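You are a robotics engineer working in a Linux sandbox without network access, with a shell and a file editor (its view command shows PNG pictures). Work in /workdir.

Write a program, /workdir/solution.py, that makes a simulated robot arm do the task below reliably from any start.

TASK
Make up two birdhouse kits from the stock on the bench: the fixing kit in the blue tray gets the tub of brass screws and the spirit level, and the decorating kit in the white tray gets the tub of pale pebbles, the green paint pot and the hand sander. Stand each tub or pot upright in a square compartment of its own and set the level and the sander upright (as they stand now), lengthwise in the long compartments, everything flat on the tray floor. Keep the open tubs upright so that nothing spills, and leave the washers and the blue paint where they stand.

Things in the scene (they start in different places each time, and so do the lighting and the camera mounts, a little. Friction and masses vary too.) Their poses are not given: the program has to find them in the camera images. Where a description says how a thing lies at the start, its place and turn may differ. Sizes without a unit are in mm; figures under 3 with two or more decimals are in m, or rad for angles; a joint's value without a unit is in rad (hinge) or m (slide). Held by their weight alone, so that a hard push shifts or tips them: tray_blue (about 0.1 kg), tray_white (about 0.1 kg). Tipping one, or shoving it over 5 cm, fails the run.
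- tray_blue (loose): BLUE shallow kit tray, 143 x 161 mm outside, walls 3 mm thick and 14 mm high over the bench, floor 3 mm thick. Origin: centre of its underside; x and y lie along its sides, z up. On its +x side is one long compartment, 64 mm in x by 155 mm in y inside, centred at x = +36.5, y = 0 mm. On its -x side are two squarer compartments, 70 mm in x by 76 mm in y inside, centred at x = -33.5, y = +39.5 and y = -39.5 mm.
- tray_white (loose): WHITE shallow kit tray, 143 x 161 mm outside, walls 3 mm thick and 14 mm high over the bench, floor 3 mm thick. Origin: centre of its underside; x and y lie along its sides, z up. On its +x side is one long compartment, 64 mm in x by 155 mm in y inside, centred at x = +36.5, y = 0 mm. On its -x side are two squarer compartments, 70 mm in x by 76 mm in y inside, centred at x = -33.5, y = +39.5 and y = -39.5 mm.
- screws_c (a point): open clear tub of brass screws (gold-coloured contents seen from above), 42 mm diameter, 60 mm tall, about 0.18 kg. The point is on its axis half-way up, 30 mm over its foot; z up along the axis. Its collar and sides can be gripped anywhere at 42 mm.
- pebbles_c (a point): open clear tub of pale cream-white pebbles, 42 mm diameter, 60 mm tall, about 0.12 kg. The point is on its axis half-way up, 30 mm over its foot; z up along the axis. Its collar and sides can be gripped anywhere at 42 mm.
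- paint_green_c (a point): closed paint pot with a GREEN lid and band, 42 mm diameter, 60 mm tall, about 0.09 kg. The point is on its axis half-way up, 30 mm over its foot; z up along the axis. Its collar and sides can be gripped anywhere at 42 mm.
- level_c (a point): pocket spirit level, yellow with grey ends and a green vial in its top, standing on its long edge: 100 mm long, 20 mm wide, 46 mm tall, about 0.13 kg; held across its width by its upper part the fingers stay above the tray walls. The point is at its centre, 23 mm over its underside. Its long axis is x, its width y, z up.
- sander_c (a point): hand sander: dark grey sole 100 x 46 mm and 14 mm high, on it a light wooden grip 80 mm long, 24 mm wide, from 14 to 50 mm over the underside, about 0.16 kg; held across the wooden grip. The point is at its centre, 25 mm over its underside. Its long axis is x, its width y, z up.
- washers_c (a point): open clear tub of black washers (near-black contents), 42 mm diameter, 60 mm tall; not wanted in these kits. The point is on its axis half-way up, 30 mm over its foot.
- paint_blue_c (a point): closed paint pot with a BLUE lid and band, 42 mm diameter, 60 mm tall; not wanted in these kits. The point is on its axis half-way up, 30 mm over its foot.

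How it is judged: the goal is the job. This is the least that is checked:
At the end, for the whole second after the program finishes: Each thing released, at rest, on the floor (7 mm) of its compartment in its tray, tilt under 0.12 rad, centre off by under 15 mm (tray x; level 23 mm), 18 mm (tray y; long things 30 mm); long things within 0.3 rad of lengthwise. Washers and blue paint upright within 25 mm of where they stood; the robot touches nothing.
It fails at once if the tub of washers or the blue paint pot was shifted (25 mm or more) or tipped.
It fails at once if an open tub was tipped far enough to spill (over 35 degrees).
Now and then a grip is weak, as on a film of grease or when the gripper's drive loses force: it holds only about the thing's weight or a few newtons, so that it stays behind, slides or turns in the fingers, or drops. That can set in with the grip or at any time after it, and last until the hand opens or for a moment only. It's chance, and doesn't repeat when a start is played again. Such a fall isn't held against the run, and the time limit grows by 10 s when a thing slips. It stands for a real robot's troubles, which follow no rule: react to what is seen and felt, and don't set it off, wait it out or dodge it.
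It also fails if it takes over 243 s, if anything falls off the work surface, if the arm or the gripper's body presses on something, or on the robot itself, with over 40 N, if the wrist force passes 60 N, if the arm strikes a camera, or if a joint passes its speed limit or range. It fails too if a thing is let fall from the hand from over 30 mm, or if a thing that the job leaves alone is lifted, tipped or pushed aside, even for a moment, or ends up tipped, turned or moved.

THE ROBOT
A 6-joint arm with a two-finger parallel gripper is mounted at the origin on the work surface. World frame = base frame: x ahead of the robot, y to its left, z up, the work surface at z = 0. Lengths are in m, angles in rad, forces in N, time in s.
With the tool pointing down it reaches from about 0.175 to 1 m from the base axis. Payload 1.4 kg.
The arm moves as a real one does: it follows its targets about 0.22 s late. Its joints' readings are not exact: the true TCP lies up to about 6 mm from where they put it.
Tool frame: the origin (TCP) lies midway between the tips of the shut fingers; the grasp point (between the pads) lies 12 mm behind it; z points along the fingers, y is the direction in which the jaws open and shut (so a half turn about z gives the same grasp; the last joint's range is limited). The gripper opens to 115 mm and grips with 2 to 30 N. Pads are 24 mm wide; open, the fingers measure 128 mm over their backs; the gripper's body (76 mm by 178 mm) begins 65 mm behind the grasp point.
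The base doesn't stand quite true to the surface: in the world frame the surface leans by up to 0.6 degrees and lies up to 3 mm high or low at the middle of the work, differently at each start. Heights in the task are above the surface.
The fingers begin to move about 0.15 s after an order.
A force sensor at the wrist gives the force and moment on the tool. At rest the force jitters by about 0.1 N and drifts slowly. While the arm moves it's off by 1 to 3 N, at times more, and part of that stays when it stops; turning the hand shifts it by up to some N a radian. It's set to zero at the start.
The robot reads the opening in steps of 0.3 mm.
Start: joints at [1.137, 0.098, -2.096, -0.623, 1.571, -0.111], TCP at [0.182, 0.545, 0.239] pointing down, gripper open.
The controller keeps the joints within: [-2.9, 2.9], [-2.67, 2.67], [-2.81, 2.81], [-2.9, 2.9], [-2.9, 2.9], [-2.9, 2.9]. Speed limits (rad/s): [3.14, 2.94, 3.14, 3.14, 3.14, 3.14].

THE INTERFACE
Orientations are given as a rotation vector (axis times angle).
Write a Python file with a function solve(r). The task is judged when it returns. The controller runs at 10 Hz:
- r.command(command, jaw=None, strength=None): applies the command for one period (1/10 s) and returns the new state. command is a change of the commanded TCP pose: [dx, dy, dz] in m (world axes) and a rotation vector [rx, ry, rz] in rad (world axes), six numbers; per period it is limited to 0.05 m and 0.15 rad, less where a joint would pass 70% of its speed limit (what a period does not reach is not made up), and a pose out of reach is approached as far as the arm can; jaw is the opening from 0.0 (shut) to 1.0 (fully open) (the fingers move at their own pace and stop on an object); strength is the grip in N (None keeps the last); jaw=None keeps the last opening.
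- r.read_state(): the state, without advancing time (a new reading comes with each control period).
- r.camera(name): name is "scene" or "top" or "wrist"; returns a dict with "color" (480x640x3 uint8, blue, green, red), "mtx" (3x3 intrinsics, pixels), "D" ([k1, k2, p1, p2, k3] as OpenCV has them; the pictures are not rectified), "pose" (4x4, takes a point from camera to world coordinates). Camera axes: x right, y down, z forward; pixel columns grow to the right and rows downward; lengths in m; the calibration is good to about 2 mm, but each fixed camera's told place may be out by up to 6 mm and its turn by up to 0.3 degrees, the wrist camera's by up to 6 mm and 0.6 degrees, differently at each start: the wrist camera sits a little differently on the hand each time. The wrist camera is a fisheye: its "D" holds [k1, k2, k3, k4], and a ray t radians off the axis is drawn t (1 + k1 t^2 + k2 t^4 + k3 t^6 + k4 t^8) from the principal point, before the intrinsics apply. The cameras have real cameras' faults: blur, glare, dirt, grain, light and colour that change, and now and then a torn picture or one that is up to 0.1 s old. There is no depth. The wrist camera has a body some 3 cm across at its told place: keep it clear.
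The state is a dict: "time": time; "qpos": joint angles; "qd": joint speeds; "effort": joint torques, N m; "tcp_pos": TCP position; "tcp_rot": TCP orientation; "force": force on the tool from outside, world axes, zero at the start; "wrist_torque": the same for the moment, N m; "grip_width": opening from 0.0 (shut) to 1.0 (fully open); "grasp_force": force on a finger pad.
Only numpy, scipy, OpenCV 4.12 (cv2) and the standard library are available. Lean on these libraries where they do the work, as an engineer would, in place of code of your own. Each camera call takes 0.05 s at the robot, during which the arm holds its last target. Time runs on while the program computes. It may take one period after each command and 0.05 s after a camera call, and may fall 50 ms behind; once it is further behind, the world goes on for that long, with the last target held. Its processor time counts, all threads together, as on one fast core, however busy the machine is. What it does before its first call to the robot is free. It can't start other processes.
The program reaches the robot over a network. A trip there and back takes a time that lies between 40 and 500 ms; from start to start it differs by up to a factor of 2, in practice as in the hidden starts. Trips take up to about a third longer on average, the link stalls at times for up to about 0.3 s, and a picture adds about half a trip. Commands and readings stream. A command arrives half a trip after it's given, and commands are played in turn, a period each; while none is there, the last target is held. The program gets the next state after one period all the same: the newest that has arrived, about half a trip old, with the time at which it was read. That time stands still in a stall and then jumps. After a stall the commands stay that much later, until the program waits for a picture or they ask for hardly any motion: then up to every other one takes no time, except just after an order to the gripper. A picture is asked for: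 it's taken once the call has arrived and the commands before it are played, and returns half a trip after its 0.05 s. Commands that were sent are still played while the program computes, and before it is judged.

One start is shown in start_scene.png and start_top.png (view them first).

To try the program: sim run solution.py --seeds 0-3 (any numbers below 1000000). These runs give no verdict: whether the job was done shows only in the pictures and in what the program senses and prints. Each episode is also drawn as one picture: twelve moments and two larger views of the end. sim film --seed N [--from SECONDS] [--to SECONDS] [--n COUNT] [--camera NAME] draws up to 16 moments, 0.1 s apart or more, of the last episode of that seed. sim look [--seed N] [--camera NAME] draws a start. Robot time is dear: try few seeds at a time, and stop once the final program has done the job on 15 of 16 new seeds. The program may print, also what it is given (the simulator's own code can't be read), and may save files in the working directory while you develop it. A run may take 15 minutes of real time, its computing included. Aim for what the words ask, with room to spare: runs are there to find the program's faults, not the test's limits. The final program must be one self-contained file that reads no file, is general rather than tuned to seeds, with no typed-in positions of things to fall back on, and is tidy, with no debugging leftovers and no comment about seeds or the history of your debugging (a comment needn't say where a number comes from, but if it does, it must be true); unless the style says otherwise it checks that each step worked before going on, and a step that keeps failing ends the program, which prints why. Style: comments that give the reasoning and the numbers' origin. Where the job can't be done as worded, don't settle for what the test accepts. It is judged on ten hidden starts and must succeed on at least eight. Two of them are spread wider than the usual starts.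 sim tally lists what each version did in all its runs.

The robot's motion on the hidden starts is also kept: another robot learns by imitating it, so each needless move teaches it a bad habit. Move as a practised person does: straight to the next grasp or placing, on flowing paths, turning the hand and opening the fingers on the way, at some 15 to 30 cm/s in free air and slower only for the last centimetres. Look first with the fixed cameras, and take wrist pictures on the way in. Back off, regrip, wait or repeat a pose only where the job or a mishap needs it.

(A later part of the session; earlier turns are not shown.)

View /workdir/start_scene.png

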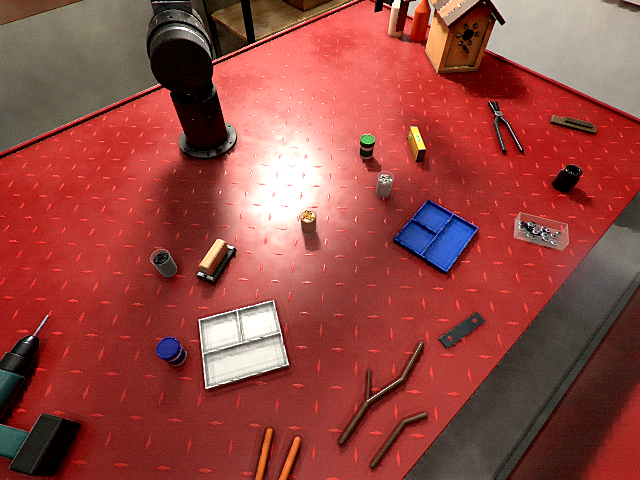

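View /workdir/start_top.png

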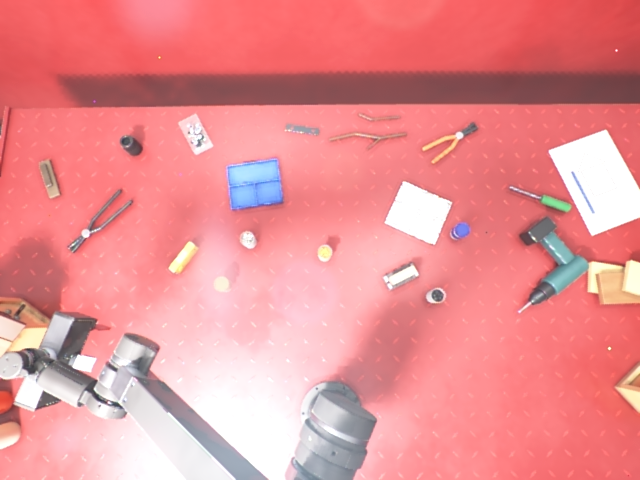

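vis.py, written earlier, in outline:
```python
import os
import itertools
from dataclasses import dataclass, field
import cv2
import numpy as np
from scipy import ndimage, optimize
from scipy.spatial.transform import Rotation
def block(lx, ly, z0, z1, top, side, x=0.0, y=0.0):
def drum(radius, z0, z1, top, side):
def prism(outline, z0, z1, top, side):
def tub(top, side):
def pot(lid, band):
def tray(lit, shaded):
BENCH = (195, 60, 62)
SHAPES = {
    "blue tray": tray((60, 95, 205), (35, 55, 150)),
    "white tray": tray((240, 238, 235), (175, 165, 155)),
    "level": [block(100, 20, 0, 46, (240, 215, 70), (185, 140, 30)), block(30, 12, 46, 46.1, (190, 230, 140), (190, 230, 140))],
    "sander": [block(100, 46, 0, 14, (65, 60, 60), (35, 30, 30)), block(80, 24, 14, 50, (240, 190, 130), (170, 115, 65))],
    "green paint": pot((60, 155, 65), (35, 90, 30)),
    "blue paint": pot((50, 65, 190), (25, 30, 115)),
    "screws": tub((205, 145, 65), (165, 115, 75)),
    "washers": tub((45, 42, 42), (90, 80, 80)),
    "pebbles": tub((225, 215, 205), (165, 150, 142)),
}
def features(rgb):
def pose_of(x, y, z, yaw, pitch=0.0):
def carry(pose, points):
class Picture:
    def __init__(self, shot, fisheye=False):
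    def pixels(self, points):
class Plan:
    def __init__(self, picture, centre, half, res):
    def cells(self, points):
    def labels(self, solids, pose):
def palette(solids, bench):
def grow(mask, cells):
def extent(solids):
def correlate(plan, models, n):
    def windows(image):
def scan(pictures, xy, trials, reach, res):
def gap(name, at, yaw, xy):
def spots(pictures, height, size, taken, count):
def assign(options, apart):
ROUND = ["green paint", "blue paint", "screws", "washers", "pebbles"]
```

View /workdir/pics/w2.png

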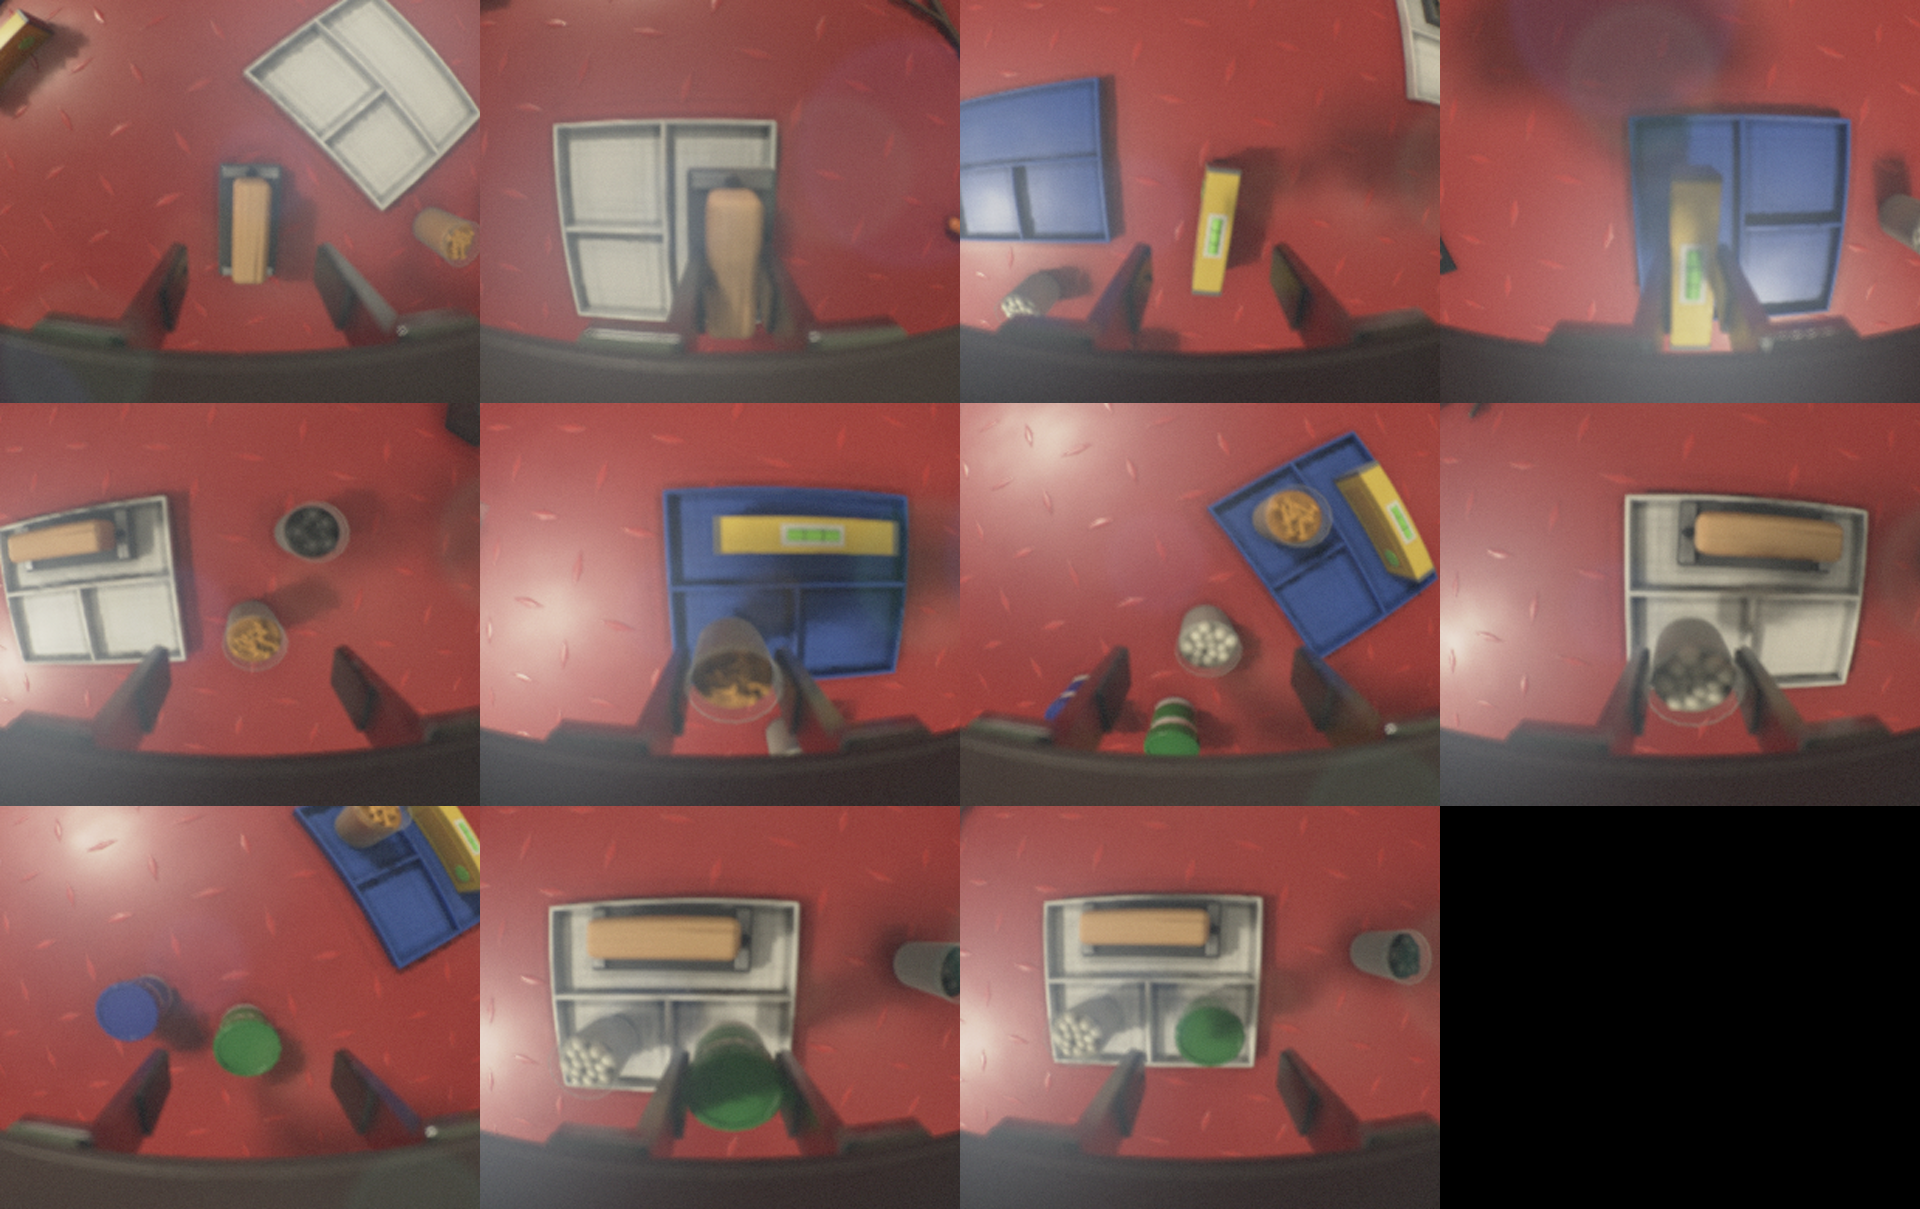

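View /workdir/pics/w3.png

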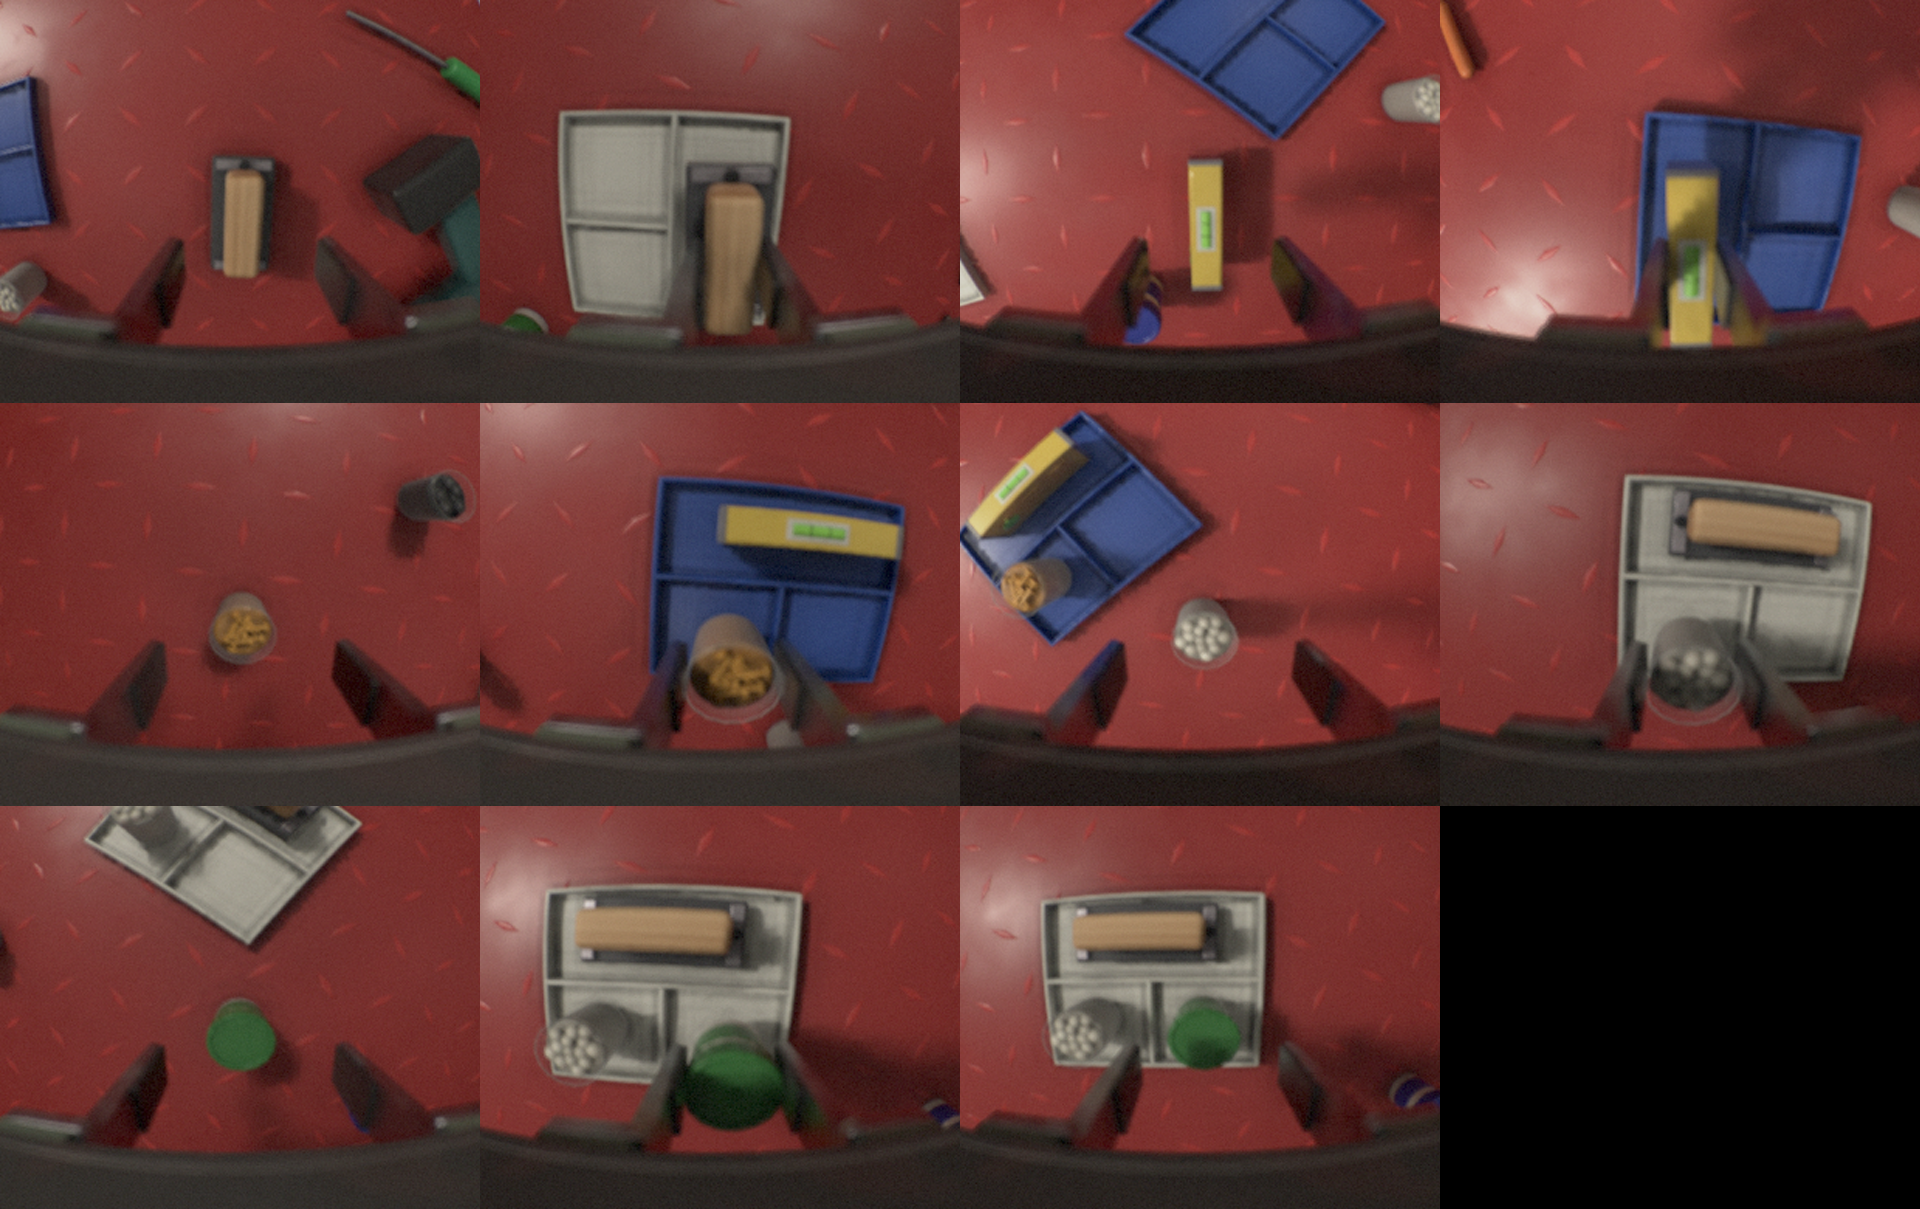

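```bash
cd /workdir; cat > t3.py <<'E'
from vis import *
import pickle
def tool(s):
    T=np.eye(4);T[:3,:3]=Rotation.from_rotvec(s['tcp_rot']).as_matrix()@np.diag([1,-1,-1]);T[:3,3]=s['tcp_pos'];return T
shots=[]
for s in (0,1):
    d=pickle.load(open(f'data/s{s}.pkl','rb')); shots.append((d['wrist'][0],d['state']))
for s in (2,3):
    L=[e for e in pickle.load(open(f'data/run{s}.pkl','rb')) if e[0]=='cam' and e[1]=='wrist']
    shots+= [(L[i][2],L[i][3]) for i in (2,4)]
out=[]
for c,s in shots:
    p=Picture(c,True);T=tool(s);w=s['grip_width']*.115/2
    print((np.linalg.inv(T)@p.pose)[:3,3]*1e3)
    k=4;im=cv2.resize(np.clip(c['color'].astype(float)*130/c['color'][200:300,250:400,2].mean()*1.5,0,255).astype('uint8'),None,fx=k,fy=k,interpolation=cv2.INTER_CUBIC)
    for sg in (1,-1):
        for pts,col in (([[12,0,0],[-12,0,0],[-12,0,35],[12,0,35]],(0,255,0)),([[12,0,0],[12,6.5,0],[12,15,77],[12,0,77]],(255,255,0))):
            q=np.array(pts)/1e3;q[:,1]=(q[:,1]+w)*sg
            u,v=p.pixels(carry(T,q));cv2.polylines(im,[np.int32((np.c_[u,v]+.5)*k)],True,col,1,cv2.LINE_AA)
    u,v=p.pixels(carry(T,np.c_[np.full(20,.038),np.linspace(-.089,.089,20),np.full(20,.077)]));cv2.polylines(im,[np.int32((np.c_[u,v]+.5)*k)],False,(0,255,255),1)
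    out.append(im[245*k:355*k,205*k:445*k])
cv2.imwrite('pics/z.png',np.vstack([np.hstack(out[i:i+2]) for i in (0,2,4)]))
E
python3 t3.py
```

View /workdir/pics/z.png

```text
[ 67.96778244   6.20679386 148.53690989]
[ 67.97168686   6.20835036 148.54788023]
[ 68.12907489   6.10145431 148.5119449 ]
[ 67.82493445   6.50978941 148.55853259]
[ 67.97564619   6.42814005 148.54871895]
[ 67.85574712   5.98613185 148.56266381]
```

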